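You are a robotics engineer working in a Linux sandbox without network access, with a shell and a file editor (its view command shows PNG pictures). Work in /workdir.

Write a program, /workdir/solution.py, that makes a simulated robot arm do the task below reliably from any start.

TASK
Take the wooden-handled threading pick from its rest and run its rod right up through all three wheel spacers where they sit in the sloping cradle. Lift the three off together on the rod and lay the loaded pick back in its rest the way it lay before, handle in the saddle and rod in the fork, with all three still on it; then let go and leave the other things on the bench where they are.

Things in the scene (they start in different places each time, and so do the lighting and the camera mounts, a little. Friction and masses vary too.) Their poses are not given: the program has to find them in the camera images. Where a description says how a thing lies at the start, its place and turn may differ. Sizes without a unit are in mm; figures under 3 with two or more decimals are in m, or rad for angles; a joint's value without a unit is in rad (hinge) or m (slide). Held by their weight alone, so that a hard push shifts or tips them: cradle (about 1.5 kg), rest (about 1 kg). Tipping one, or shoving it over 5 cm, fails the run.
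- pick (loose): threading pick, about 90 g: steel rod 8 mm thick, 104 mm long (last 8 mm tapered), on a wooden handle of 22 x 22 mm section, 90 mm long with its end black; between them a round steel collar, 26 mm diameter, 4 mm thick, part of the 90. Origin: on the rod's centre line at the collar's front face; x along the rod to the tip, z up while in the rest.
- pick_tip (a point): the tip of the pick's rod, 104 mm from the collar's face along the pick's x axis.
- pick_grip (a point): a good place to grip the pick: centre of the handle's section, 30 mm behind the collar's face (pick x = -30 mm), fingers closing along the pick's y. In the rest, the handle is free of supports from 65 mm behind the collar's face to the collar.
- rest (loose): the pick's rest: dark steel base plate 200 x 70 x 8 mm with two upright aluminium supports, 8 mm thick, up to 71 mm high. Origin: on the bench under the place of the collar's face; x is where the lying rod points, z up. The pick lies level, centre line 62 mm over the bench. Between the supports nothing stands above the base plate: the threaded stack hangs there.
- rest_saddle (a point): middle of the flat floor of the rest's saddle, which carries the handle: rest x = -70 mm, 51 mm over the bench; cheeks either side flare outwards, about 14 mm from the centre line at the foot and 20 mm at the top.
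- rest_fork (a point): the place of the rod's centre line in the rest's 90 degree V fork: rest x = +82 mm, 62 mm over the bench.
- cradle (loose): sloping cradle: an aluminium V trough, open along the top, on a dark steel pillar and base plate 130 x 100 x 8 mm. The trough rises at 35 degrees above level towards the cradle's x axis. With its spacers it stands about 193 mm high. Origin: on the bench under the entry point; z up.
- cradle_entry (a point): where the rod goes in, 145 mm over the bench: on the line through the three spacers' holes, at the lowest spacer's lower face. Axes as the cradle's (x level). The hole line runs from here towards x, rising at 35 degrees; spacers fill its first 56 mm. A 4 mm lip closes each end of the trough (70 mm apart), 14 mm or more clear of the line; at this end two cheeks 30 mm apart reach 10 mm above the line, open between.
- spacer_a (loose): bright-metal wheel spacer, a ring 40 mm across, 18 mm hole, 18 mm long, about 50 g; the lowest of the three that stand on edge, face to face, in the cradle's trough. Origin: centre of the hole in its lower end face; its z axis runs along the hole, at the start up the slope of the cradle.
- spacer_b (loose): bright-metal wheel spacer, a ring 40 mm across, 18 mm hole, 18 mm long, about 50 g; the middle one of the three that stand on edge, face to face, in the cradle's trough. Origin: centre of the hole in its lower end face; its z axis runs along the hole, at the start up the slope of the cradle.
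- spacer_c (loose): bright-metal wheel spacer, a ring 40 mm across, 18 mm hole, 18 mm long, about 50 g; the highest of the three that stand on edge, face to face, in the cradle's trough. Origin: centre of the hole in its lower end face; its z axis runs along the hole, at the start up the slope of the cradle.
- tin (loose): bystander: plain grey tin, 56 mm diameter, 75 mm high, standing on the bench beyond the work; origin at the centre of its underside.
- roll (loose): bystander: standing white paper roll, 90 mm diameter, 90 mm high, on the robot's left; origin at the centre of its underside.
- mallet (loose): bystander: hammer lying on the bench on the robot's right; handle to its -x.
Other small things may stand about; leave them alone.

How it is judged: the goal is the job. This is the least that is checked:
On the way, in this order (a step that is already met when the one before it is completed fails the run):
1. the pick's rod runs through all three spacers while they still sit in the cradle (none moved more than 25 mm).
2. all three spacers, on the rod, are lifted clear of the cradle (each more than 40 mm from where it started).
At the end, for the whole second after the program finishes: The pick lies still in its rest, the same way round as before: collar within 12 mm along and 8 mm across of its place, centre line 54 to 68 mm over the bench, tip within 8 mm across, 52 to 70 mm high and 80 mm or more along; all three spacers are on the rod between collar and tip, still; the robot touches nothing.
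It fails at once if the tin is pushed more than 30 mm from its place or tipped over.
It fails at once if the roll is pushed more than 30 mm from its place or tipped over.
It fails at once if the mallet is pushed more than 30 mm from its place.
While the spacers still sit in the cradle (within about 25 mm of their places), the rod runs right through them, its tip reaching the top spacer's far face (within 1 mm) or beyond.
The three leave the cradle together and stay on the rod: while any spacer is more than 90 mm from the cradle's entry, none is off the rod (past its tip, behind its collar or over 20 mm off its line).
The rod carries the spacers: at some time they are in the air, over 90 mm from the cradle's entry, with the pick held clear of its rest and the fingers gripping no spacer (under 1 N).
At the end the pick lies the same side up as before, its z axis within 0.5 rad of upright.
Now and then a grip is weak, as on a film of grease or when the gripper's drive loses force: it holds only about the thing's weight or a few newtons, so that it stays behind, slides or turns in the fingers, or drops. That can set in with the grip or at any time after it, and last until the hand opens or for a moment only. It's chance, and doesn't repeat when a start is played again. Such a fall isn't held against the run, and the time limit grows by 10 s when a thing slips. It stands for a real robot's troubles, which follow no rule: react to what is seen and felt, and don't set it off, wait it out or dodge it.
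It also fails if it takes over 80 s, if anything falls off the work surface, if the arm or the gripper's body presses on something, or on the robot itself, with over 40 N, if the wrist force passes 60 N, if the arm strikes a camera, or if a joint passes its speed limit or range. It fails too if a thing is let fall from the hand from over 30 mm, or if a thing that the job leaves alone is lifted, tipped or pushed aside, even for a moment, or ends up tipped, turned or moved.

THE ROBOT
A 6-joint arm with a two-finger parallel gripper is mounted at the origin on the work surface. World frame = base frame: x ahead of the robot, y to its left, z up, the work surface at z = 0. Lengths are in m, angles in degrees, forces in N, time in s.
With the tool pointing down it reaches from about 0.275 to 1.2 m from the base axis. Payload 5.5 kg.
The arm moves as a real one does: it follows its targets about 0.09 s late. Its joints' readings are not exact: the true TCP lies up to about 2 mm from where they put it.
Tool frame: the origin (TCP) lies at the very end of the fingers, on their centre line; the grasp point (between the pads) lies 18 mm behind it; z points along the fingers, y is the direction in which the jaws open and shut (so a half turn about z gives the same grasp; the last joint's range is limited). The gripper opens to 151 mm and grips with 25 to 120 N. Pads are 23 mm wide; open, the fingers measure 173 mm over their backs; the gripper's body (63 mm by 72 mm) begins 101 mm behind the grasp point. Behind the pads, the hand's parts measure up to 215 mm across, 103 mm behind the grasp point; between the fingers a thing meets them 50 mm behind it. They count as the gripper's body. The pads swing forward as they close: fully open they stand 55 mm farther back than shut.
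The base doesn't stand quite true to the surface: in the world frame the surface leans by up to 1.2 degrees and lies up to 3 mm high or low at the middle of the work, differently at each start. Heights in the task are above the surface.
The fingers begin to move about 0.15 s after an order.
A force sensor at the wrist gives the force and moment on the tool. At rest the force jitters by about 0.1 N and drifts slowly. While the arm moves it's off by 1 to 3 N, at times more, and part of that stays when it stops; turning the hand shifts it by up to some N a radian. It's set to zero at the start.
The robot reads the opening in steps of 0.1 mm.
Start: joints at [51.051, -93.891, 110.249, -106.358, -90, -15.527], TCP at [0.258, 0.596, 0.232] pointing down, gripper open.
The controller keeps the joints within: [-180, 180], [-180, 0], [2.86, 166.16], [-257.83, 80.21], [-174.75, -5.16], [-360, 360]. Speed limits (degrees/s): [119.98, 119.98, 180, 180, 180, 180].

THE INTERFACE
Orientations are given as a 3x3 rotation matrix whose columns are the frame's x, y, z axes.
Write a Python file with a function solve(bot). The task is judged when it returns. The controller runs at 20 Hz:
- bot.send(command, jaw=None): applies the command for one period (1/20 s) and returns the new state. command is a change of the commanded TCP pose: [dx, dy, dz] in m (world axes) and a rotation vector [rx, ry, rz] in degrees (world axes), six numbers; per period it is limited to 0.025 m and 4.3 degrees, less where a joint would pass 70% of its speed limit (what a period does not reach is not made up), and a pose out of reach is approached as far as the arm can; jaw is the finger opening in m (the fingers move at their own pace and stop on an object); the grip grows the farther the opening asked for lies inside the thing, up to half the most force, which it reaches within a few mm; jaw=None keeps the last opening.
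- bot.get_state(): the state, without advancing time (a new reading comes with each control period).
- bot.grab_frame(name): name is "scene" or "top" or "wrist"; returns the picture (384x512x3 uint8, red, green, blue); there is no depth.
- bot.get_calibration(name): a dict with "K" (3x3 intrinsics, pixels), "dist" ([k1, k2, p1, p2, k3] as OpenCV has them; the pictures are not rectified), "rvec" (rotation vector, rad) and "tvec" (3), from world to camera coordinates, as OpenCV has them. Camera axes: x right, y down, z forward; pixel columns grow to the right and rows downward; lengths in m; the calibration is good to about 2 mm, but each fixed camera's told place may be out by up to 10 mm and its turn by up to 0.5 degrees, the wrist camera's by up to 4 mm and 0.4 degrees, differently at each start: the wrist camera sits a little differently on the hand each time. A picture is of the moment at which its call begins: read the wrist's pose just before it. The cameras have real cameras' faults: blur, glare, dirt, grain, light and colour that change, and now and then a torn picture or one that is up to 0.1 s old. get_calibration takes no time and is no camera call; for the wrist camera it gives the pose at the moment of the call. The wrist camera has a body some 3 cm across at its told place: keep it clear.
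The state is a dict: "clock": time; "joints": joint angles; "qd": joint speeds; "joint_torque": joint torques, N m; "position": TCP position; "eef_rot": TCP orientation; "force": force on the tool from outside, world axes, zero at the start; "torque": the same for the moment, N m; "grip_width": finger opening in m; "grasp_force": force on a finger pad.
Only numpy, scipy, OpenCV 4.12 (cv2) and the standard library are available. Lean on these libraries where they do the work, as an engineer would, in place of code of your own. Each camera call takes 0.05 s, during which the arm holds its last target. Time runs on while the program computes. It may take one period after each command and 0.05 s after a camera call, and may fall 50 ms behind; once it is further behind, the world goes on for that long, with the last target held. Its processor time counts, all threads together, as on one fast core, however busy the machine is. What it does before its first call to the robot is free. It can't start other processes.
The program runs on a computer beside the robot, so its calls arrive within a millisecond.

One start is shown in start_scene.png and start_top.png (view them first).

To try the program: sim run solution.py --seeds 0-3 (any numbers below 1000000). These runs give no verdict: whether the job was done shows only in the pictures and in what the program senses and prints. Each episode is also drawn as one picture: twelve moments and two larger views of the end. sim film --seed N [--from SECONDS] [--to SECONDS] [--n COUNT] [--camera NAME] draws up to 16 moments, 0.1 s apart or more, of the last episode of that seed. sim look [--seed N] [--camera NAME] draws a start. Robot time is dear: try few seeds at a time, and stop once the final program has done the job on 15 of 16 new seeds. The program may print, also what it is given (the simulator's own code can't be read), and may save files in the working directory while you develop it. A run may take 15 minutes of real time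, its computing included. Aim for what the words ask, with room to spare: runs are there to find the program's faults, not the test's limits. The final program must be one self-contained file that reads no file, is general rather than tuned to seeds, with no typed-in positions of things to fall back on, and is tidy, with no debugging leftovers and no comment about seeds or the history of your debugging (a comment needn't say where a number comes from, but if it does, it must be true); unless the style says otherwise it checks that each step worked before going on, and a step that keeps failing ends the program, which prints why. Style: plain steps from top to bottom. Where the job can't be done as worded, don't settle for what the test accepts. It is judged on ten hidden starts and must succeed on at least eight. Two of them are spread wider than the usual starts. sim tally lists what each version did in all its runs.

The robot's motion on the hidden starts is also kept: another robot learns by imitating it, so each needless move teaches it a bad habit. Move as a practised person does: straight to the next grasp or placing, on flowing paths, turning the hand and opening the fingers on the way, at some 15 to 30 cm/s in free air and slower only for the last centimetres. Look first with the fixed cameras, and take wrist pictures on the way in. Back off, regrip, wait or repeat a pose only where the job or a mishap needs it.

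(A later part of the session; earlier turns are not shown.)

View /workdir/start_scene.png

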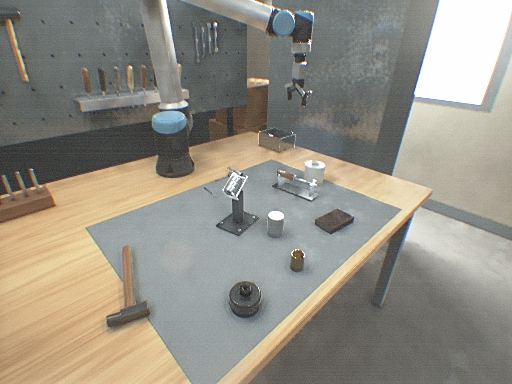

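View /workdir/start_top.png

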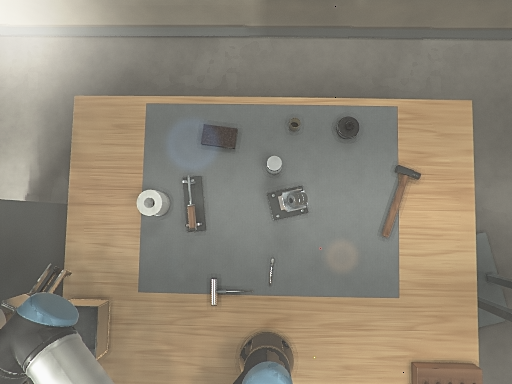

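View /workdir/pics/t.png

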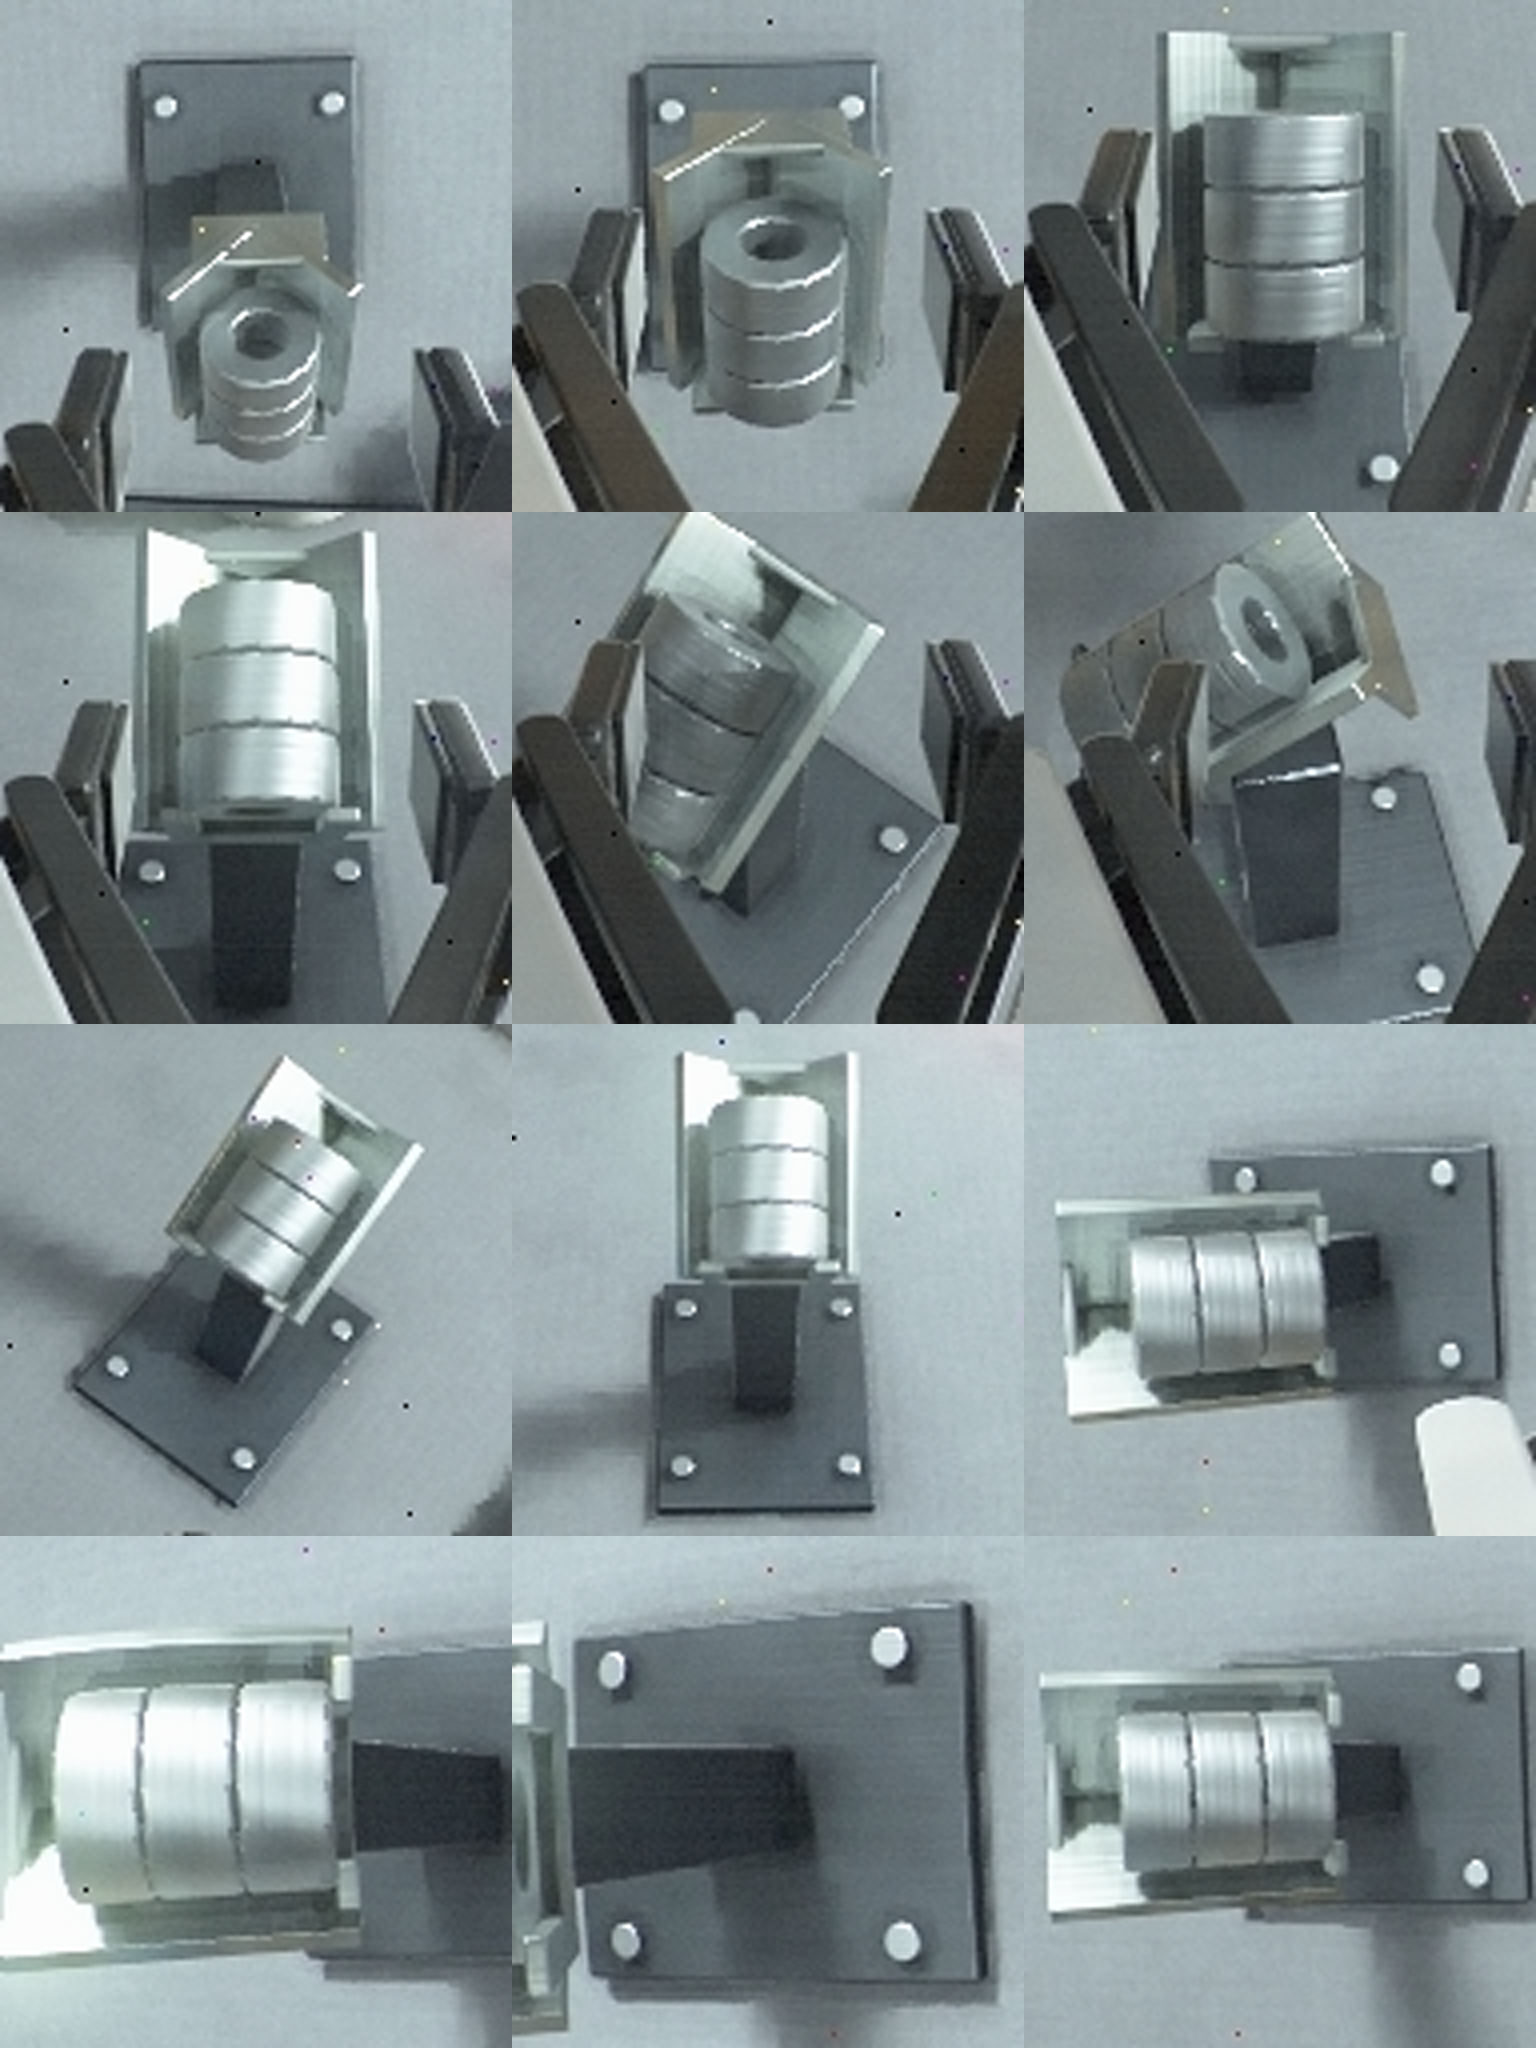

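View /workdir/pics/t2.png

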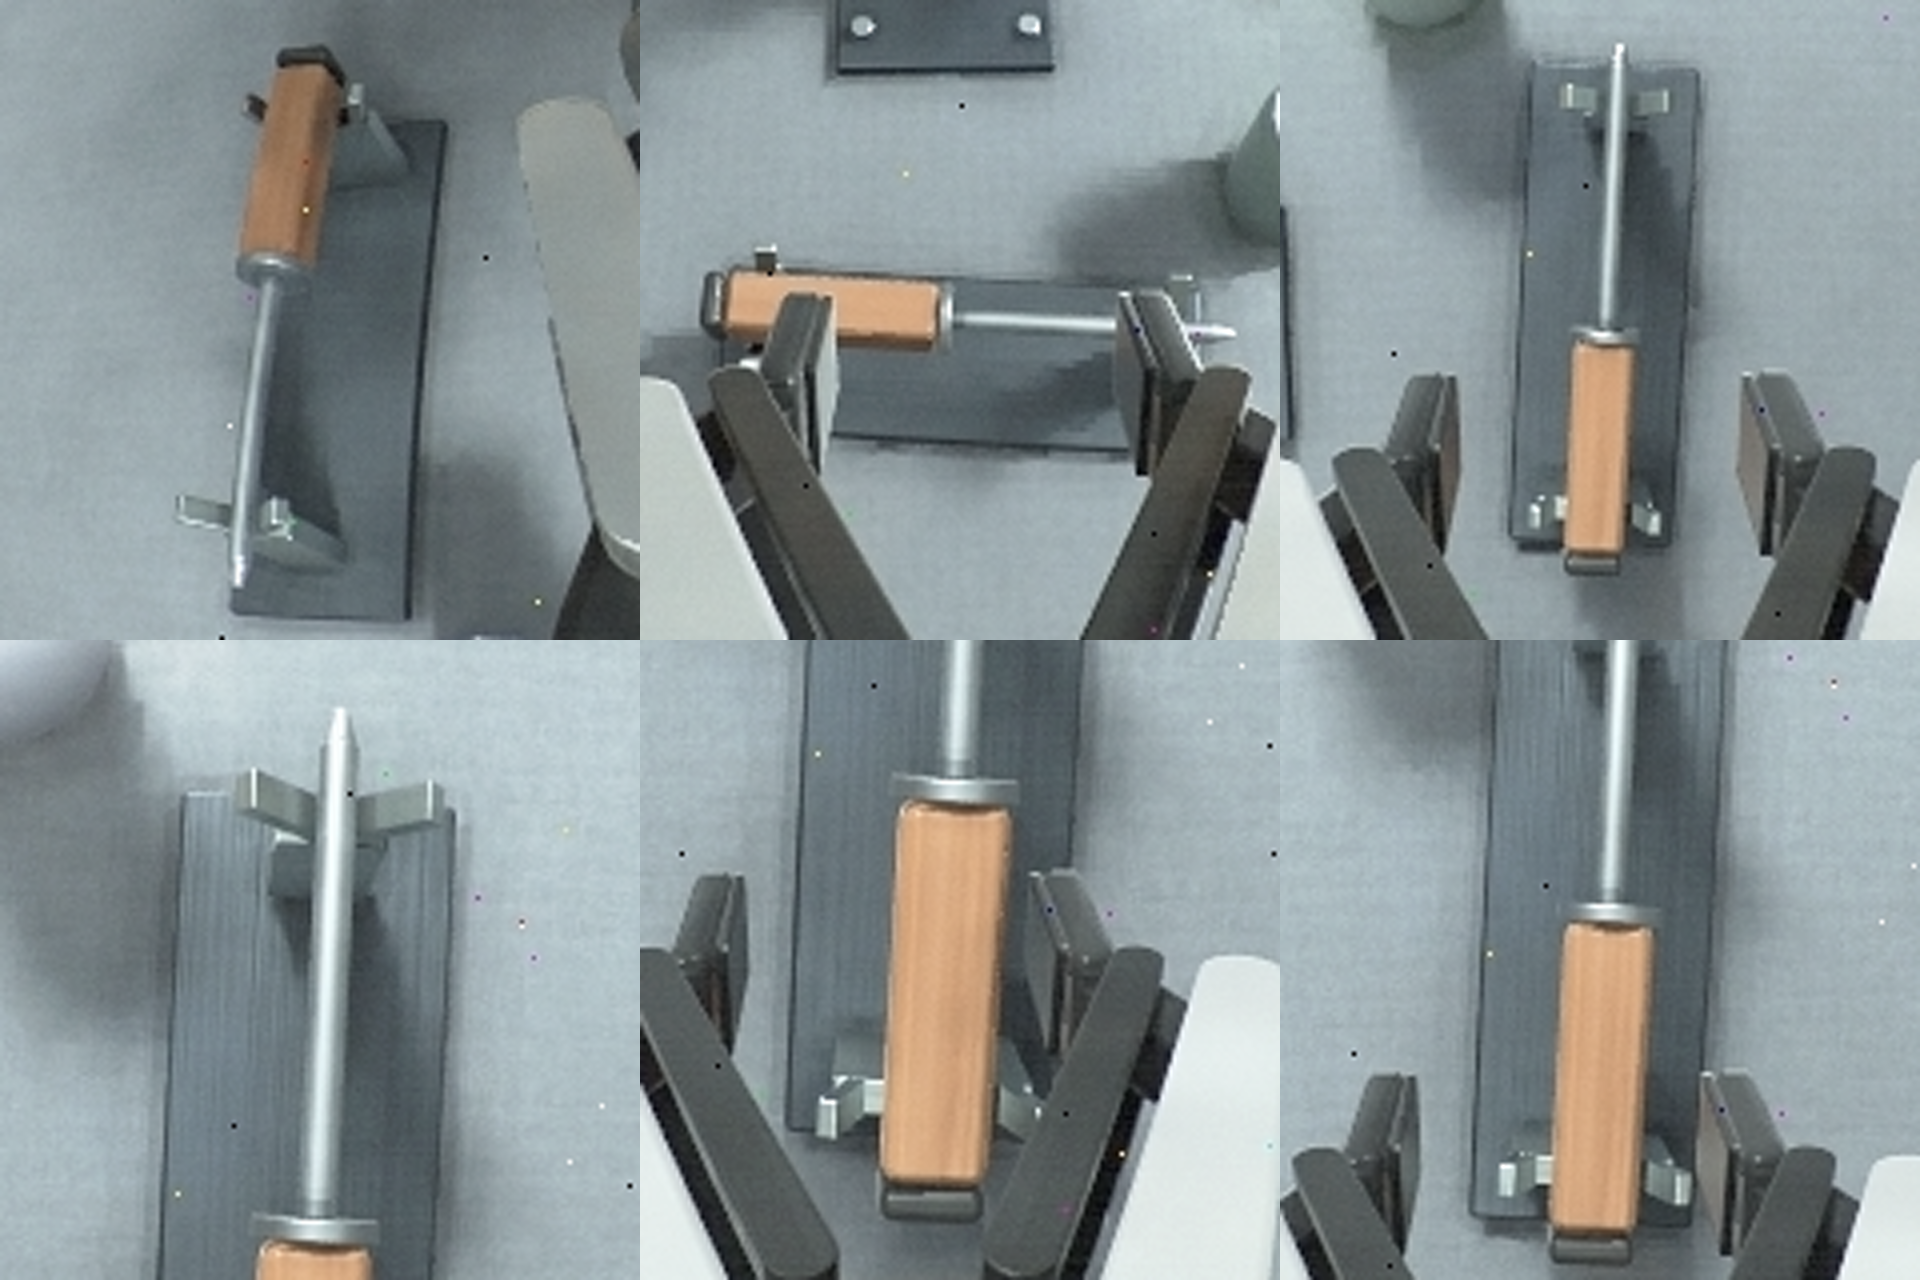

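```bash
cd /workdir; cat > dev/tri.py <<'E'
import numpy as np,cv2,pickle
from scipy.optimize import least_squares
from scipy.spatial.transform import Rotation as Rot
np.set_printoptions(precision=1,suppress=True,linewidth=150)
o=pickle.load(open('data/p1.pkl','rb'))[2:]
tiles=[(0,258,175),(1,258,210),(2,258,230),(3,258,215),(4,258,230),(5,245,225),(6,320,135),(7,255,85),(8,130,190),(9,64,160),(10,95,175),(12,122,175)]
t2=[(5,115,275),(7,258,205),(8,262,185),(10,280,110),(10,280,220),(9,272,170)]
def px(u,v):
    i,x,y=tiles[v//512*3+u//512];return i,np.array([x-64+(u%512+.5)/4-.5,y-64+(v%512+.5)/4-.5])
def px2(u,v):
    i,x,y=t2[v//640*3+u//640];return i,np.array([x-80+(u%640+.5)/4-.5,y-80+(v%640+.5)/4-.5])
P=dict(FL=[(165,105),(671,110),(152,871),(1385,797),(686,1308),(626,1941)],
FR=[(333,103),(852,106),(348,869),(893,839),(1431,978),(342,1329),(842,1307),(1245,1179),(612,1670)],
BL=[(118,1366),(683,1466),(1450,1355),(902,1941),(1476,1872)],
BR=[(1384,467),(244,1458),(849,1464),(1443,1172),(889,1646),(1469,1677)],
pFL=[(141,62),(646,66),(1421,772),(665,1285),(592,1974)],pFR=[(354,59),(877,63),(954,826),(377,1322),(1210,1160),(575,1640)],
pBL=[(75,1380),(657,1506),(979,1976),(1524,1899)],pBR=[(234,1499),(874,1505),(1490,1146),(965,1603),(1520,1649)],
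tL=[(1157,33),(137,530),(285,1054),(676,1053),(1070,1420),(1051,1918),(163,297),(653,172)],tR=[(1406,33),(377,533),(424,1148),(859,1053),(1056,1203),(885,630),(1039,1673),(364,289),(892,170)],
bL=[(135,829),(165,1229),(678,1277),(361,1938)],bR=[(383,829),(302,1324),(858,1278),(1320,1192),(351,1628),(1331,1668),(716,894)],
hole=[(259,331),(772,237),(1263,626)],
pilBL=[(215,1008),(196,1356),(736,1411),(1382,1295),(500,1840),(797,1843),(1400,1809)],pilBR=[(291,1006),(236,1383),(792,1411),(1379,1236),(498,1757),(792,1749),(1398,1745),(745,916)],
)
P={k:[px(*u) for u in v] for k,v in P.items()}
Q=dict(tip=[(238,587),(1235,331),(1619,44),(340,708)],rFL=[(407,617),(1529,63),(184,794)],rFR=[(231,612),(1699,69),(455,811)],rBL=[(442,122),(1512,537),(790,1127),(1473,1213)],
 forkL=[(1567,95),(247,790),(278,512)],forkR=[(1666,98),(434,801),(180,507)], hBL=[(1566,550),(882,1180),(1551,1234),(725,273)],hFL=[(1573,346),(898,806),(1564,925),(938,286)])
P.update({k:[px2(*u) for u in v] for k,v in Q.items()})
names=list(P)
def res(x,pr=False):
    r=[]
    for j,k in enumerate(names):
        e=[]
        for i,u in P[k]:
            c=o[i]['c'];X=Rot.from_rotvec(c['rvec']).apply(x[6+3*j:9+3*j]/1000)+c['tvec']
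            X=Rot.from_rotvec(x[3:6]/1000).apply(X)+x[:3]/1000
            e.append(cv2.projectPoints(X[None],np.zeros(3),np.zeros(3),c['K'],c['dist'])[0].ravel()-u)
        if pr:print(k,np.linalg.norm(e,axis=1))
        r+=e
    return np.r_[np.ravel(r),x[:3]/8,x[3:6]/12]
s=least_squares(res,np.r_[np.zeros(6),np.tile([580,100,50],len(names))],loss='soft_l1',f_scale=.4);res(s.x,True)
print(s.x[:6]);X=dict(zip(names,s.x[6:].reshape(-1,3)))
c=(X['FL']+X['FR']+X['BL']+X['BR'])/4;ex=X['FL']+X['FR']-X['BL']-X['BR'];ey=X['FL']-X['FR']+X['BL']-X['BR']
print(c,ex,ey)
ex[2]=0;ex/=np.linalg.norm(ex);R=np.array([ex,np.cross([0,0,1],ex),[0,0,1]]);c[2]=0
for k in names:print(k,X[k],R@(X[k]-c))
E
python3 dev/tri.py
```

```text
FL [0.5 0.3 0.5 0.2 0.1 0.2]
FR [0.7 0.2 0.6 0.2 0.4 0.2 0.2 0.3 0.2]
BL [0.2 0.1 0.1 0.1 0.3]
BR [0.4 0.1 0.3 0.4 0.1 0.1]
pFL [0.7 0.3 0.4 0.3 0.2]
pFR [0.1 0.4 2.6 0.2 0.9 0.7]
pBL [0.9 0.6 0.9 0.2]
pBR [1.1 0.  0.4 0.3 0.2]
tL [0.8 0.8 1.3 0.3 0.4 0.3 1.1 0.8]
tR [0.7 0.4 0.3 0.3 0.7 1.3 0.3 1.4 0.2]
bL [0.2 0.7 0.6 0.6]
bR [0.5 0.9 0.4 0.3 0.1 0.4 0.2]
hole [0.4 0.1 0.1]
pilBL [0.8 0.5 0.7 0.9 0.4 0.5 0.2]
pilBR [0.2 0.2 0.3 0.7 0.1 0.2 0.1 0.3]
tip [1.1 0.8 0.8 0.1]
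rFL [0.4 0.8 0.1]
rFR [0.6 0.2 0.3]
rBL [0.7 0.3 0.1 0.1]
forkL [0.1 0.3 1. ]
forkR [0.8 0.2 0.2]
hBL [0.7 0.3 0.5 0.5]
hFL [0.5 0.3 0.3 0.4]
[ -5.4   1.7   0.3  -2.6   5.6 -12.8]
[584.2 141.9  11.8] [ -1.1 180.1  -0.1] [-152.1   -1.4    3.7]
FL [545.8 186.8  12.3] [45.1 38.1 12.3]
FR [622.  187.   11.3] [ 44.9 -38.1  11.3]
BL [546.5  96.3  13.2] [-45.4  37.9  13.2]
BR [622.4  97.4  10.4] [-44.7 -37.9  10.4]
pFL [534.9 205.4   7.7] [63.8 48.8  7.7]
pFR [633.  205.8   6.3] [ 63.7 -49.3   6.3]
pBL [535.   79.1   5.8] [-62.5  49.6   5.8]
pBR [632.2  76.   11.1] [-66.2 -47.7  11.1]
tL [556.  158.2 187.7] [ 16.5  28.  187.7]
tR [618.5 158.8 185.9] [ 16.7 -34.5 185.9]
bL [555.7  94.5 142.9] [-47.3  28.7 142.9]
bR [617.7  96.3 139.4] [-45.8 -33.2 139.4]
hole [586.9 141.3 177.6] [ -0.6  -2.8 177.6]
pilBL [571.3 128.9   7.3] [-12.9  12.9   7.3]
pilBR [596.9 127.8   9.3] [-14.2 -12.6   9.3]
tip [689.  -62.6  60.9] [-205.1 -103.6   60.9]
rFL [690.3 -28.6   2.9] [-171.1 -105.2    2.9]
rFR [686.5 -98.4   2. ] [-240.9 -100.9    2. ]
rBL [492.7 -16.9   8.6] [-158.2   92.4    8.6]
forkL [668.8 -43.5  69.1] [-185.8  -83.5   69.1]
forkR [666.6 -79.7  69.9] [-222.1  -81.1   69.9]
hBL [503.5 -40.3  70.3] [-181.7   81.7   70.3]
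hFL [579.9 -44.4  67. ] [-186.3    5.4   67. ]
```

```bash
cd /workdir; mkdir -p data/top; time (for s in $(seq 0 119); do f=$(sim look --seed $s --camera top | sed 's/picture: //'); mv $f data/top/$s.png; done); ls data/top | wc -l; sim tally
```

```text
120
version 1, dev/probe0.py: 2 runs, on seeds 0-1; peak wrist force 0 N, highest fall 0 mm, largest shift of a thing to be left alone 0 mm
version 2, dev/probe1.py: 1 runs, on seeds 1; peak wrist force 56 N, highest fall 0 mm, largest shift of a thing to be left alone 38 mm
version 3, dev/probe1.py: 1 runs, on seeds 1; peak wrist force 9 N, highest fall 0 mm, largest shift of a thing to be left alone 0 mm
The program as it stands hasn't run.

real	9m39.601s
user	0m5.117s
sys	0m1.802s
```

```bash
cd /workdir; cat > dev/vis.py <<'E'
"""Thread three wheel spacers on the pick's rod and lay the loaded pick back in its rest.

Fixed cameras find the rest and the cradle roughly. Edge models of the pick, rest and cradle
are then fitted to wrist pictures taken on the way; one Kalman filter holds their poses, the
lean of the bench and the error of the wrist camera's mount. Lengths are in m and angles in
rad, except in the shape models, which are written in mm.
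"""
import cv2
import numpy as np
from scipy.spatial.transform import Rotation

cv2.setNumThreads(1)

MM, DEG = 1e-3, np.pi / 180
SLOPE = 35 * DEG


# ---------------------------------------------------------------- poses

def pose(xyz=(0, 0, 0), rotvec=(0, 0, 0)):
    T = np.eye(4)
    T[:3, :3] = cv2.Rodrigues(np.array(rotvec, float))[0]
    T[:3, 3] = xyz
    return T


def shift(x=0.0, y=0.0, z=0.0):
    return pose((x, y, z))


def nose_up(angle):
    return pose(rotvec=(0, -angle, 0))


def inverse(T):
    out = np.eye(4)
    out[:3, :3] = T[:3, :3].T
    out[:3, 3] = -T[:3, :3].T @ T[:3, 3]
    return out


def twist(T):
    return np.r_[T[:3, 3], Rotation.from_matrix(T[:3, :3]).as_rotvec()]


def apply(T, points):
    return points @ T[:3, :3].T + T[:3, 3]


def unit(v):
    return v / (np.linalg.norm(v, axis=-1, keepdims=True) + 1e-12)


def hand_pose(state):
    T = np.eye(4)
    T[:3, :3], T[:3, 3] = state["eef_rot"], state["position"]
    return T


IN_REST = shift(z=62 * MM)                      # the lying pick in the rest's frame
HOLE_LINE = shift(z=145 * MM) @ nose_up(SLOPE)  # the entry in the cradle's frame, x up the holes


# ---------------------------------------------------------------- shape models

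# What an edge looks like: a step of either sign, a step up in brightness or in wood colour
# towards its inside, or a thin dark line.
STEP, BRIGHT, WOOD, SEAM = range(4)


class Shape:
    """Sample points on a thing's edges, and boxes that stand for its bulk and hide edges."""

    def __init__(self):
        self.rows, self.boxes = [], []

    def add(self, point, along, kind, weight, frame, inside=(0, 0, 0), facing=(0, 0, 0), side=(0, 0)):
        R = frame[:3, :3]
        self.rows.append(np.r_[apply(frame, np.array(point) * MM), R @ unit(np.array(along, float)),
                               R @ inside, R @ facing, np.array(side) * MM, kind, weight])

    def line(self, a, b, count, kind=STEP, weight=1.0, frame=np.eye(4), **more):
        a, b = np.array(a, float), np.array(b, float)
        for u in (np.arange(count) + 0.5) / count:
            self.add(a + u * (b - a), b - a, kind, weight, frame, **more)

    def outline(self, x0, x1, radius, count, kind=STEP, weight=1.0, frame=np.eye(4), flat=0.0):
        """Both outlines of a bar along x: round, or square with rounded corners."""
        for sign in (-1, 1):
            self.line((x0, 0, 0), (x1, 0, 0), count, kind, weight, frame, side=(sign * radius, flat))

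    def ring(self, x, radius, count, kind, weight=1.0, frame=np.eye(4), on_wall=True):
        """A circle about the x axis, on a cylinder's wall or around a flat face."""
        for a in (np.arange(count) + 0.5) * 2 * np.pi / count:
            out = np.array([0, np.cos(a), np.sin(a)])
            self.add((x, 0, 0) + radius * out, (0, -out[2], out[1]), kind, weight, frame,
                     inside=-out, facing=out * on_wall)

    def box(self, low, high, frame=np.eye(4)):
        self.boxes.append((frame, np.array(low) * MM, np.array(high) * MM))

    def plate(self, x0, x1, half_width, weight):
        corners = np.array([(x0, -half_width, 8), (x1, -half_width, 8), (x1, half_width, 8), (x0, half_width, 8)])
        for a, b in zip(corners, np.roll(corners, -1, axis=0)):
            count = int(np.linalg.norm(b - a) / 14)
            self.line(a, b, count, weight=weight)
            self.line(a - (0, 0, 8), b - (0, 0, 8), count // 2, weight=weight,
                      facing=unit(np.cross(b - a, (0, 0, 1))))

    def spacers(self, frame, start):
        self.outline(start + 1, start + 53, 20, 9, frame=frame)
        for x in (18, 36):
            self.ring(start + x, 19.5, 24, SEAM, frame=frame)
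        for x in (0, 54):
            self.ring(start + x, 19.5, 20, STEP, 0.5, frame)
        for turn in (0, 30, 60):
            self.box((start + 1, -13, -13), (start + 53, 13, 13), frame @ pose(rotvec=(turn * DEG, 0, 0)))

    def done(self):
        rows = np.array(self.rows).reshape(-1, 16)
        self.point, self.along, self.inside, self.facing = np.split(rows[:, :12], 4, axis=1)
        self.radius, self.flat, self.kind, self.weight = rows[:, 12], rows[:, 13], rows[:, 14].astype(int), rows[:, 15]
        return self

    def seen_from(self, eye):
        """The edge points, their inside directions, and which of them face the eye."""
        view = unit(eye - self.point)
        out = unit(np.cross(self.along, view)) * np.sign(self.radius)[:, None]
        corner = np.sign(out) * (0, 1, 1)
        points = self.point + out * np.abs(self.radius)[:, None] + corner * self.flat[:, None]
        faces = ~self.facing.any(axis=1) | ((self.facing * view).sum(axis=1) > 0.3)
        return points, np.where(self.radius[:, None] != 0, -out, self.inside), faces

    def hides(self, points, eye):
        hidden = np.zeros(len(points), bool)
        for frame, low, high in self.boxes:
            to_box = inverse(frame)
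            start = apply(to_box, eye)
            ray = apply(to_box, points) - start + 1e-9
            a, b = (low - start) / ray, (high - start) / ray
            enter, leave = np.minimum(a, b).max(axis=1), np.maximum(a, b).min(axis=1)
            hidden |= (enter < leave) & (enter < 1) & (leave > 0)
        return hidden


def pick_shape():
    s = Shape()
    s.outline(-79, -7, 2, 10, WOOD, 1.5, flat=9)
    s.line((-5, -7, 11), (-5, 7, 11), 3, WOOD, inside=(-1, 0, 0))
    s.line((-82, -7, 11), (-82, 7, 11), 3, WOOD, inside=(1, 0, 0))
    s.ring(0, 13, 16, STEP)
    s.outline(6, 95, 4, 14)
    s.line((96, 4, 0), (104, 1.5, 0), 2)
    s.line((96, -4, 0), (104, -1.5, 0), 2)
    s.line((104, -1, 0), (104, 1, 0), 2)
    s.box((-90, -9.5, -9.5), (-1, 9.5, 9.5))
    s.box((0, -2.5, -2.5), (96, 2.5, 2.5))
    return s.done()


def rest_shape():
    s = Shape()
    s.plate(-94, 106, 35, 0.7)
    for y in (-1, 1):
        for x in (78, 86):
            s.line((x, 8 * y, 64), (x, 16 * y, 71), 2)
        for x in (-74, -66):
            s.line((x, 16 * y, 58), (x, 22 * y, 68), 2, weight=0.5)
    s.box((78, -14, 8), (86, 14, 54))
    s.box((-74, -18, 8), (-66, 18, 51))
    return s.done()


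def cradle_shape():
    s = Shape()
    s.plate(-20, 110, 50, 0.8)
    for x in (0, 90):
        for y in (-38, 38):
            s.ring(0, 4.7, 8, BRIGHT, 1.3, shift(x * MM, y * MM, 11 * MM) @ nose_up(90 * DEG), on_wall=False)
    for y in (-1, 1):
        s.line((32, 13 * y, 12), (32, 13 * y, 110), 7)
        s.line((-4, 31 * y, -2), (74, 31 * y, -2), 9, frame=HOLE_LINE)
        s.line((74, 29 * y, 0), (74, 16 * y, -13), 3, frame=HOLE_LINE)
        s.box((-3, -31.5, -31.5), (73, 17, -21), HOLE_LINE @ pose(rotvec=(45 * DEG, 0, 0)) if y > 0 else
              HOLE_LINE @ pose(rotvec=(-45 * DEG, 0, 0)) @ np.diag([1.0, -1, 1, 1]))
    s.spacers(HOLE_LINE, 0)
    s.box((33, -12, 8), (57, 12, 125))
    s.box((-4, -22, -40), (74, 22, -24), HOLE_LINE)
    return s.done()


def hand_shape():
    s = Shape()
    for y in (-1, 1):
        s.box((-13, 11 * y, -40), (13, 44 * y, 2))
        s.box((-20, 14 * y, -110), (24, 66 * y, -30))
    s.box((-33, -42, -250), (33, 42, -95))
    return s.done()


SHAPES = {"pick": pick_shape(), "rest": rest_shape(), "cradle": cradle_shape(), "hand": hand_shape()}


# ---------------------------------------------------------------- pictures

def edge_strength(kind, across, lengthwise, floor):
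    """How well a gradient, split across and along an edge, matches it: about 1 at best, 0 by chance."""
    energy = across ** 2 + lengthwise ** 2 + floor ** 2
    return np.where(kind == STEP, (across ** 2 - lengthwise ** 2) / energy, across * np.abs(across) / energy)


def sample(image, pixels):
    pixels = pixels.astype(np.float32)
    return cv2.remap(image, pixels[..., 0], pixels[..., 1], cv2.INTER_LINEAR, borderMode=cv2.BORDER_REPLICATE)


def gradients(image):
    return cv2.Sobel(image, -1, 1, 0, scale=1 / 8), cv2.Sobel(image, -1, 0, 1, scale=1 / 8)


class Picture:
    """A picture as brightness and wood colour, with its camera."""

    def __init__(self, rgb, calibration):
        self.K, self.dist = calibration["K"], calibration["dist"]
        self.view = pose(calibration["tvec"], calibration["rvec"])
        rgb = rgb.astype(np.float32)
        self.grey = cv2.GaussianBlur(cv2.cvtColor(rgb, cv2.COLOR_RGB2GRAY), (0, 0), 0.7)
        self.wood = cv2.GaussianBlur(rgb[..., 0] - rgb[..., 2], (0, 0), 1.0)
        grain = [np.median(np.abs(np.diff(image[::4], axis=1))) for image in (self.grey, self.wood)]
        self.floor = np.array([1.5, 2.5, 5.0, 1.5]) + 2 * np.array(grain)[[0, 0, 1, 0]]

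    def project(self, points):
        """Pixels of points given in camera coordinates."""
        xy = points[..., :2] / np.maximum(points[..., 2:], 0.01)
        r2 = np.minimum((xy ** 2).sum(axis=-1, keepdims=True), 2.0)
        k1, k2, _, _, k3 = self.dist
        return xy * (1 + r2 * (k1 + r2 * (k2 + r2 * k3))) * self.K.diagonal()[:2] + self.K[:2, 2]

    def covers(self, points):
        pixels = self.project(points)
        return ((np.hypot(points[:, 0], points[:, 1]) < 1.15 * points[:, 2])
                & (pixels > 5).all(axis=1) & (pixels < np.array(self.grey.shape[::-1]) - 6).all(axis=1))


def search_bench(picture, pieces, keep=1):
    """Try a thing at every place and turn on the bench in a picture from above.

    pieces lists (shape, its pose in the thing's frame). The picture is mapped onto level planes at
    the heights of the edges. Returns the best (score, x, y, yaw).
    """
    cell, margin, turns = 3 * MM, 45, 16
    xs, ys = np.arange(0.15, 1.05, cell), np.arange(-0.66, 0.66, cell)
    grid = np.stack(np.meshgrid(xs, ys, [0.0], indexing="ij"), axis=-1)[:, :, 0]
    planes, maps = {}, {}

    def strength_map(level, kind, turn):
        if (level, kind == WOOD) not in planes:
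            pixels = picture.project(apply(picture.view, grid + (0, 0, level)))
            planes[level, kind == WOOD] = gradients(sample(picture.wood if kind == WOOD else picture.grey, pixels))
        if (level, kind, turn) not in maps:
            gy, gx = planes[level, kind == WOOD]
            c, s = np.float32([np.cos(2 * np.pi * turn / turns), np.sin(2 * np.pi * turn / turns)])
            maps[level, kind, turn] = (100 * edge_strength(
                kind, c * gx + s * gy, c * gy - s * gx, np.float32(picture.floor[kind]))).astype(np.int16)
        return maps[level, kind, turn]

    edges = []
    for shape, frame in pieces:
        eye = apply(inverse(frame), np.array([0, 0, 100.0]))
        points, inside, faces = shape.seen_from(eye)
        use = faces & ~shape.hides(points, eye) & (shape.kind != SEAM)
        normal = np.cross(shape.along @ frame[:3, :3].T, (0, 0, 1))
        normal *= np.where((normal * (inside @ frame[:3, :3].T)).sum(axis=1) < 0, -1, 1)[:, None]
        use &= np.linalg.norm(normal, axis=1) > 0.5
        edges += zip(apply(frame, points)[use], np.arctan2(normal[use, 1], normal[use, 0]), shape.kind[use])

    found = []
    height, width = len(xs) - 2 * margin, len(ys) - 2 * margin
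    for yaw in np.arange(-180, 180, 4) * DEG:
        total = np.zeros((height, width), np.int16)
        c, s = np.cos(yaw), np.sin(yaw)
        for (x, y, z), direction, kind in edges:
            i, j = margin + round((c * x - s * y) / cell), margin + round((s * x + c * y) / cell)
            turn = round((direction + yaw) * turns / (2 * np.pi)) % (turns // 2 if kind == STEP else turns)
            total += strength_map(round(z / 0.02 - 0.5) * 0.02 + 0.01, kind, turn)[i:i + height, j:j + width]
        _, best, _, (j, i) = cv2.minMaxLoc(total)
        found.append((best / 100 / len(edges), xs[margin + i], ys[margin + j], yaw))
    return sorted(found, reverse=True)[:keep]
E
cat > dev/coarse.py <<'E'
import sys;sys.path.insert(0,'dev')
from vis import *
import pickle,glob,time
c=pickle.load(open(sorted(glob.glob('data/p0*'))[0],'rb'))['cal']['top']
out=[];tiles=[]
for s in range(120):
    im=cv2.imread(f'data/top/{s}.png');t=time.process_time();p=Picture(im[...,::-1],c);row=[]
    for pcs in ([(SHAPES['rest'],np.eye(4)),(SHAPES['pick'],IN_REST)],[(SHAPES['cradle'],np.eye(4))]):
        f=search_bench(p,pcs,90);b=f[0]
        o=[g for g in f if np.hypot(g[1]-b[1],g[2]-b[2])>.03 or np.cos(g[3]-b[3])<.9]
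        row+=[*b[:3],b[3]/DEG,o[0][0]]
    print(s,np.round(row,2).tolist(),round(time.process_time()-t,2));out.append(row)
np.save('data/coarse.npy',out)
E
python3 dev/coarse.py
```

```text
0 [0.5, 0.55, 0.31, 8.0, 0.36, 0.53, 0.59, -0.28, 68.0, 0.34] 2.95
1 [0.69, 0.59, -0.06, -4.0, 0.38, 0.63, 0.59, 0.09, 92.0, 0.36] 0.73
2 [0.63, 0.61, 0.16, -20.0, 0.32, 0.44, 0.44, -0.25, 52.0, 0.35] 0.74
3 [0.64, 0.51, -0.14, -16.0, 0.35, 0.5, 0.46, 0.23, 100.0, 0.41] 1.99
4 [0.66, 0.51, 0.07, -16.0, 0.39, 0.53, 0.68, -0.09, 76.0, 0.35] 1.42
5 [0.7, 0.58, -0.13, -16.0, 0.37, 0.55, 0.41, 0.27, 88.0, 0.44] 0.69
6 [0.73, 0.52, 0.26, -8.0, 0.32, 0.49, 0.43, -0.12, 88.0, 0.36] 0.76
7 [0.69, 0.59, -0.1, 12.0, 0.38, 0.57, 0.55, 0.19, 80.0, 0.38] 1.23
8 [0.75, 0.56, 0.18, -8.0, 0.37, 0.59, 0.48, -0.12, 92.0, 0.51] 0.7
9 [0.66, 0.5, -0.16, 16.0, 0.33, 0.6, 0.5, 0.13, 100.0, 0.44] 0.7
10 [0.64, 0.57, 0.14, 12.0, 0.32, 0.5, 0.57, -0.14, 68.0, 0.44] 0.72
11 [0.56, 0.5, 0.23, -12.0, 0.34, 0.51, 0.46, -0.22, 56.0, 0.43] 0.7
12 [0.74, 0.58, -0.1, -16.0, 0.33, 0.6, 0.56, 0.17, 84.0, 0.39] 0.73
13 [0.61, 0.49, -0.11, -20.0, 0.34, 0.44, 0.58, 0.21, 84.0, 0.36] 0.69
14 [0.7, 0.52, -0.27, 8.0, 0.35, 0.52, 0.65, 0.11, 100.0, 0.4] 0.69
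15 [0.66, 0.53, 0.02, -8.0, 0.37, 0.66, 0.66, -0.18, 76.0, 0.44] 0.74
16 [0.68, 0.55, -0.13, 16.0, 0.29, 0.54, 0.58, 0.08, 76.0, 0.38] 0.66
17 [0.7, 0.55, 0.2, 4.0, 0.36, 0.56, 0.65, -0.25, 80.0, 0.38] 0.7
18 [0.72, 0.6, -0.11, 0.0, 0.36, 0.5, 0.53, 0.06, 56.0, 0.36] 0.76
19 [0.69, 0.53, -0.23, 0.0, 0.38, 0.54, 0.43, 0.1, 68.0, 0.38] 0.77
20 [0.62, 0.49, -0.26, 20.0, 0.38, 0.45, 0.51, 0.17, 84.0, 0.39] 0.9
21 [0.63, 0.56, 0.2, -16.0, 0.39, 0.62, 0.5, -0.1, 68.0, 0.54] 0.79
22 [0.64, 0.59, -0.09, 12.0, 0.35, 0.59, 0.54, 0.13, 92.0, 0.4] 0.71
23 [0.6, 0.55, 0.1, -12.0, 0.37, 0.6, 0.54, -0.18, 76.0, 0.44] 0.77
24 [0.65, 0.52, -0.26, -20.0, 0.35, 0.57, 0.62, 0.11, 76.0, 0.41] 0.78
25 [0.58, 0.5, 0.23, 12.0, 0.34, 0.54, 0.46, -0.19, 76.0, 0.45] 0.79
26 [0.61, 0.54, 0.11, -16.0, 0.35, 0.53, 0.59, -0.25, 96.0, 0.44] 1.52
27 [0.64, 0.5, -0.28, -12.0, 0.35, 0.53, 0.64, 0.28, 80.0, 0.4] 1.02
28 [0.71, 0.43, 0.23, 16.0, 0.3, 0.53, 0.62, -0.25, 64.0, 0.4] 0.9
29 [0.74, 0.6, 0.12, -4.0, 0.36, 0.53, 0.58, -0.26, 68.0, 0.36] 0.84
30 [0.65, 0.51, 0.12, -16.0, 0.35, 0.61, 0.47, -0.06, 108.0, 0.48] 0.86
31 [0.6, 0.5, -0.15, -16.0, 0.31, 0.42, 0.54, 0.21, 92.0, 0.36] 0.89
32 [0.7, 0.57, -0.22, 8.0, 0.37, 0.53, 0.69, 0.18, 84.0, 0.35] 0.77
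33 [0.69, 0.57, -0.14, 0.0, 0.39, 0.62, 0.62, 0.05, 60.0, 0.47] 0.73
34 [0.7, 0.56, 0.11, 16.0, 0.41, 0.57, 0.58, -0.13, 104.0, 0.43] 0.68
35 [0.71, 0.55, -0.27, 16.0, 0.36, 0.46, 0.52, 0.21, 108.0, 0.31] 0.75
36 [0.57, 0.56, 0.25, 12.0, 0.34, 0.6, 0.5, -0.15, 84.0, 0.51] 0.82
37 [0.62, 0.52, -0.25, -16.0, 0.36, 0.56, 0.59, 0.17, 92.0, 0.38] 0.78
38 [0.75, 0.54, 0.09, 0.0, 0.4, 0.59, 0.6, -0.31, 80.0, 0.46] 0.74
39 [0.61, 0.6, -0.05, -12.0, 0.35, 0.48, 0.48, 0.32, 100.0, 0.35] 0.86
40 [0.63, 0.52, -0.21, -8.0, 0.38, 0.51, 0.56, 0.21, 68.0, 0.35] 0.86
41 [0.57, 0.5, 0.26, 4.0, 0.36, 0.54, 0.59, -0.06, 112.0, 0.44] 0.88
42 [0.63, 0.49, 0.27, 8.0, 0.35, 0.49, 0.5, -0.27, 88.0, 0.44] 0.77
43 [0.62, 0.58, 0.05, -12.0, 0.35, 0.55, 0.64, -0.25, 92.0, 0.44] 0.81
44 [0.62, 0.44, 0.31, -4.0, 0.36, 0.6, 0.53, -0.13, 112.0, 0.46] 0.92
45 [0.71, 0.51, 0.17, 4.0, 0.4, 0.51, 0.64, -0.22, 96.0, 0.35] 0.92
46 [0.65, 0.59, 0.13, 12.0, 0.37, 0.51, 0.61, -0.28, 80.0, 0.39] 0.75
47 [0.71, 0.58, 0.05, 16.0, 0.35, 0.47, 0.59, -0.13, 72.0, 0.34] 0.72
48 [0.74, 0.6, 0.11, 0.0, 0.43, 0.54, 0.67, -0.15, 108.0, 0.39] 0.78
49 [0.71, 0.49, 0.13, 20.0, 0.38, 0.6, 0.63, -0.19, 88.0, 0.4] 0.8
50 [0.68, 0.5, 0.18, 4.0, 0.39, 0.55, 0.65, -0.15, 112.0, 0.41] 0.73
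51 [0.65, 0.47, -0.28, 8.0, 0.36, 0.59, 0.45, 0.11, 68.0, 0.39] 0.78
52 [0.71, 0.58, -0.18, -20.0, 0.34, 0.61, 0.54, 0.22, 64.0, 0.47] 0.88
53 [0.72, 0.6, -0.06, 8.0, 0.39, 0.47, 0.56, 0.26, 108.0, 0.34] 0.7
54 [0.73, 0.52, -0.16, -16.0, 0.31, 0.5, 0.62, 0.28, 88.0, 0.4] 0.69
55 [0.64, 0.59, -0.02, 16.0, 0.32, 0.49, 0.6, 0.14, 64.0, 0.44] 0.72
56 [0.69, 0.55, 0.19, -4.0, 0.4, 0.64, 0.61, -0.2, 100.0, 0.51] 0.79
57 [0.65, 0.58, 0.05, 8.0, 0.39, 0.56, 0.48, -0.23, 76.0, 0.41] 0.8
58 [0.68, 0.51, -0.08, -16.0, 0.34, 0.48, 0.65, 0.16, 72.0, 0.34] 1.11
59 [0.65, 0.58, -0.07, 16.0, 0.37, 0.54, 0.5, 0.07, 68.0, 0.46] 0.88
60 [0.65, 0.55, -0.28, 20.0, 0.3, 0.45, 0.61, 0.14, 108.0, 0.35] 0.87
61 [0.68, 0.61, -0.02, 16.0, 0.37, 0.58, 0.59, 0.25, 88.0, 0.39] 0.83
62 [0.64, 0.56, -0.18, 16.0, 0.34, 0.53, 0.48, 0.22, 76.0, 0.44] 0.74
63 [0.73, 0.54, -0.15, -8.0, 0.33, 0.45, 0.44, 0.21, 104.0, 0.33] 0.8
64 [0.69, 0.5, -0.28, 4.0, 0.41, 0.59, 0.53, 0.08, 72.0, 0.38] 1.85
65 [0.58, 0.53, -0.12, -20.0, 0.29, 0.39, 0.53, 0.28, 80.0, 0.26] 0.82
66 [0.63, 0.55, -0.26, -4.0, 0.35, 0.63, 0.46, 0.11, 84.0, 0.42] 0.72
67 [0.64, 0.5, -0.22, -8.0, 0.35, 0.61, 0.6, 0.08, 64.0, 0.4] 0.71
68 [0.68, 0.56, 0.08, 4.0, 0.38, 0.6, 0.44, -0.19, 96.0, 0.45] 0.73
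69 [0.58, 0.48, 0.17, -4.0, 0.3, 0.45, 0.53, -0.18, 100.0, 0.36] 0.77
70 [0.6, 0.53, 0.22, -20.0, 0.37, 0.49, 0.65, -0.07, 116.0, 0.34] 0.74
71 [0.57, 0.52, 0.21, -12.0, 0.34, 0.5, 0.46, -0.29, 84.0, 0.43] 0.73
72 [0.6, 0.51, -0.28, -20.0, 0.35, 0.43, 0.61, 0.05, 60.0, 0.33] 0.86
73 [0.67, 0.48, -0.3, -16.0, 0.32, 0.58, 0.54, 0.06, 104.0, 0.4] 0.85
74 [0.63, 0.47, -0.13, 8.0, 0.32, 0.46, 0.52, 0.19, 104.0, 0.34] 0.88
75 [0.68, 0.51, 0.09, 20.0, 0.38, 0.55, 0.6, -0.14, 104.0, 0.42] 0.77
76 [0.53, 0.5, 0.28, 20.0, 0.28, 0.44, 0.59, -0.07, 100.0, 0.33] 0.79
77 [0.66, 0.49, -0.11, -20.0, 0.36, 0.53, 0.51, 0.05, 72.0, 0.45] 0.86
78 [0.69, 0.53, -0.16, -8.0, 0.37, 0.52, 0.51, 0.19, 116.0, 0.34] 0.79
79 [0.75, 0.46, -0.24, -8.0, 0.38, 0.71, 0.49, 0.15, 64.0, 0.39] 0.78
80 [0.63, 0.61, -0.12, 8.0, 0.34, 0.51, 0.55, 0.14, 104.0, 0.44] 0.8
81 [0.61, 0.5, -0.13, -16.0, 0.35, 0.51, 0.46, 0.05, 80.0, 0.38] 0.96
82 [0.62, 0.62, -0.15, -8.0, 0.34, 0.5, 0.64, 0.23, 108.0, 0.32] 0.94
83 [0.64, 0.56, 0.1, -4.0, 0.34, 0.51, 0.48, -0.12, 80.0, 0.44] 0.99
84 [0.59, 0.56, 0.22, -8.0, 0.31, 0.54, 0.5, -0.08, 104.0, 0.42] 0.77
85 [0.6, 0.53, -0.23, 8.0, 0.38, 0.6, 0.52, 0.17, 92.0, 0.48] 0.87
86 [0.48, 0.49, 0.3, -16.0, 0.3, 0.45, 0.58, -0.2, 80.0, 0.42] 0.84
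87 [0.62, 0.62, -0.18, 0.0, 0.29, 0.45, 0.58, 0.08, 80.0, 0.34] 0.79
88 [0.61, 0.53, -0.15, -8.0, 0.29, 0.64, 0.55, 0.14, 96.0, 0.43] 0.87
89 [0.65, 0.52, -0.2, 4.0, 0.33, 0.51, 0.48, 0.19, 80.0, 0.4] 0.86
90 [0.63, 0.55, 0.14, 16.0, 0.34, 0.51, 0.47, -0.22, 68.0, 0.43] 0.83
91 [0.64, 0.5, 0.2, 16.0, 0.38, 0.44, 0.63, -0.18, 72.0, 0.35] 0.81
92 [0.64, 0.47, -0.28, -20.0, 0.38, 0.59, 0.41, 0.23, 88.0, 0.46] 0.81
93 [0.7, 0.49, -0.08, -4.0, 0.38, 0.64, 0.57, 0.05, 72.0, 0.44] 0.94
94 [0.66, 0.6, -0.16, 12.0, 0.34, 0.5, 0.63, 0.26, 64.0, 0.36] 0.88
95 [0.7, 0.59, -0.02, 8.0, 0.36, 0.54, 0.46, 0.09, 72.0, 0.38] 0.89
96 [0.61, 0.54, 0.26, 20.0, 0.39, 0.63, 0.55, -0.08, 84.0, 0.5] 0.87
97 [0.64, 0.59, 0.17, -20.0, 0.33, 0.39, 0.63, -0.13, -76.0, 0.39] 0.86
98 [0.67, 0.56, -0.24, -20.0, 0.35, 0.49, 0.64, 0.16, 64.0, 0.34] 0.82
99 [0.67, 0.61, -0.12, 0.0, 0.33, 0.42, 0.66, 0.2, 104.0, 0.31] 0.89
100 [0.61, 0.61, 0.11, 16.0, 0.31, 0.48, 0.59, -0.13, 68.0, 0.37] 0.89
101 [0.67, 0.5, -0.29, -8.0, 0.36, 0.55, 0.6, 0.11, 84.0, 0.37] 0.82
102 [0.66, 0.5, 0.14, 4.0, 0.42, 0.57, 0.62, -0.18, 84.0, 0.39] 0.82
103 [0.66, 0.58, -0.22, 8.0, 0.39, 0.57, 0.5, 0.22, 116.0, 0.38] 0.76
104 [0.62, 0.54, 0.17, -4.0, 0.38, 0.51, 0.6, -0.15, 68.0, 0.4] 0.78
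105 [0.67, 0.49, 0.18, 0.0, 0.38, 0.55, 0.57, -0.07, 88.0, 0.41] 0.8
106 [0.62, 0.59, -0.17, -12.0, 0.35, 0.5, 0.69, 0.11, 84.0, 0.3] 0.73
107 [0.73, 0.55, 0.11, 20.0, 0.35, 0.59, 0.61, -0.16, 92.0, 0.43] 0.75
108 [0.64, 0.53, 0.04, 16.0, 0.39, 0.48, 0.65, -0.26, 84.0, 0.38] 0.8
109 [0.75, 0.55, -0.04, 0.0, 0.36, 0.55, 0.66, 0.08, 68.0, 0.38] 0.88
110 [0.72, 0.53, -0.09, 8.0, 0.39, 0.55, 0.45, 0.19, 100.0, 0.37] 0.82
111 [0.67, 0.47, 0.16, 20.0, 0.35, 0.52, 0.45, -0.25, 92.0, 0.49] 0.66
112 [0.6, 0.6, 0.11, -12.0, 0.31, 0.52, 0.54, -0.09, 72.0, 0.38] 0.71
113 [0.61, 0.56, 0.2, -12.0, 0.38, 0.55, 0.46, -0.22, 84.0, 0.49] 0.7
114 [0.72, 0.55, -0.3, 0.0, 0.4, 0.52, 0.56, 0.15, 96.0, 0.33] 0.77
115 [0.6, 0.56, -0.22, -4.0, 0.31, 0.26, 0.61, 0.2, 108.0, 0.25] 0.75
116 [0.63, 0.49, 0.24, 4.0, 0.33, 0.51, 0.44, -0.2, 104.0, 0.37] 0.8
117 [0.59, 0.5, 0.18, -4.0, 0.31, 0.47, 0.56, -0.2, 92.0, 0.37] 0.78
118 [0.66, 0.57, -0.27, 20.0, 0.38, 0.57, 0.6, 0.22, 84.0, 0.37] 0.76
119 [0.77, 0.49, 0.18, -20.0, 0.38, 0.48, 0.59, -0.26, 64.0, 0.38] 0.75
```

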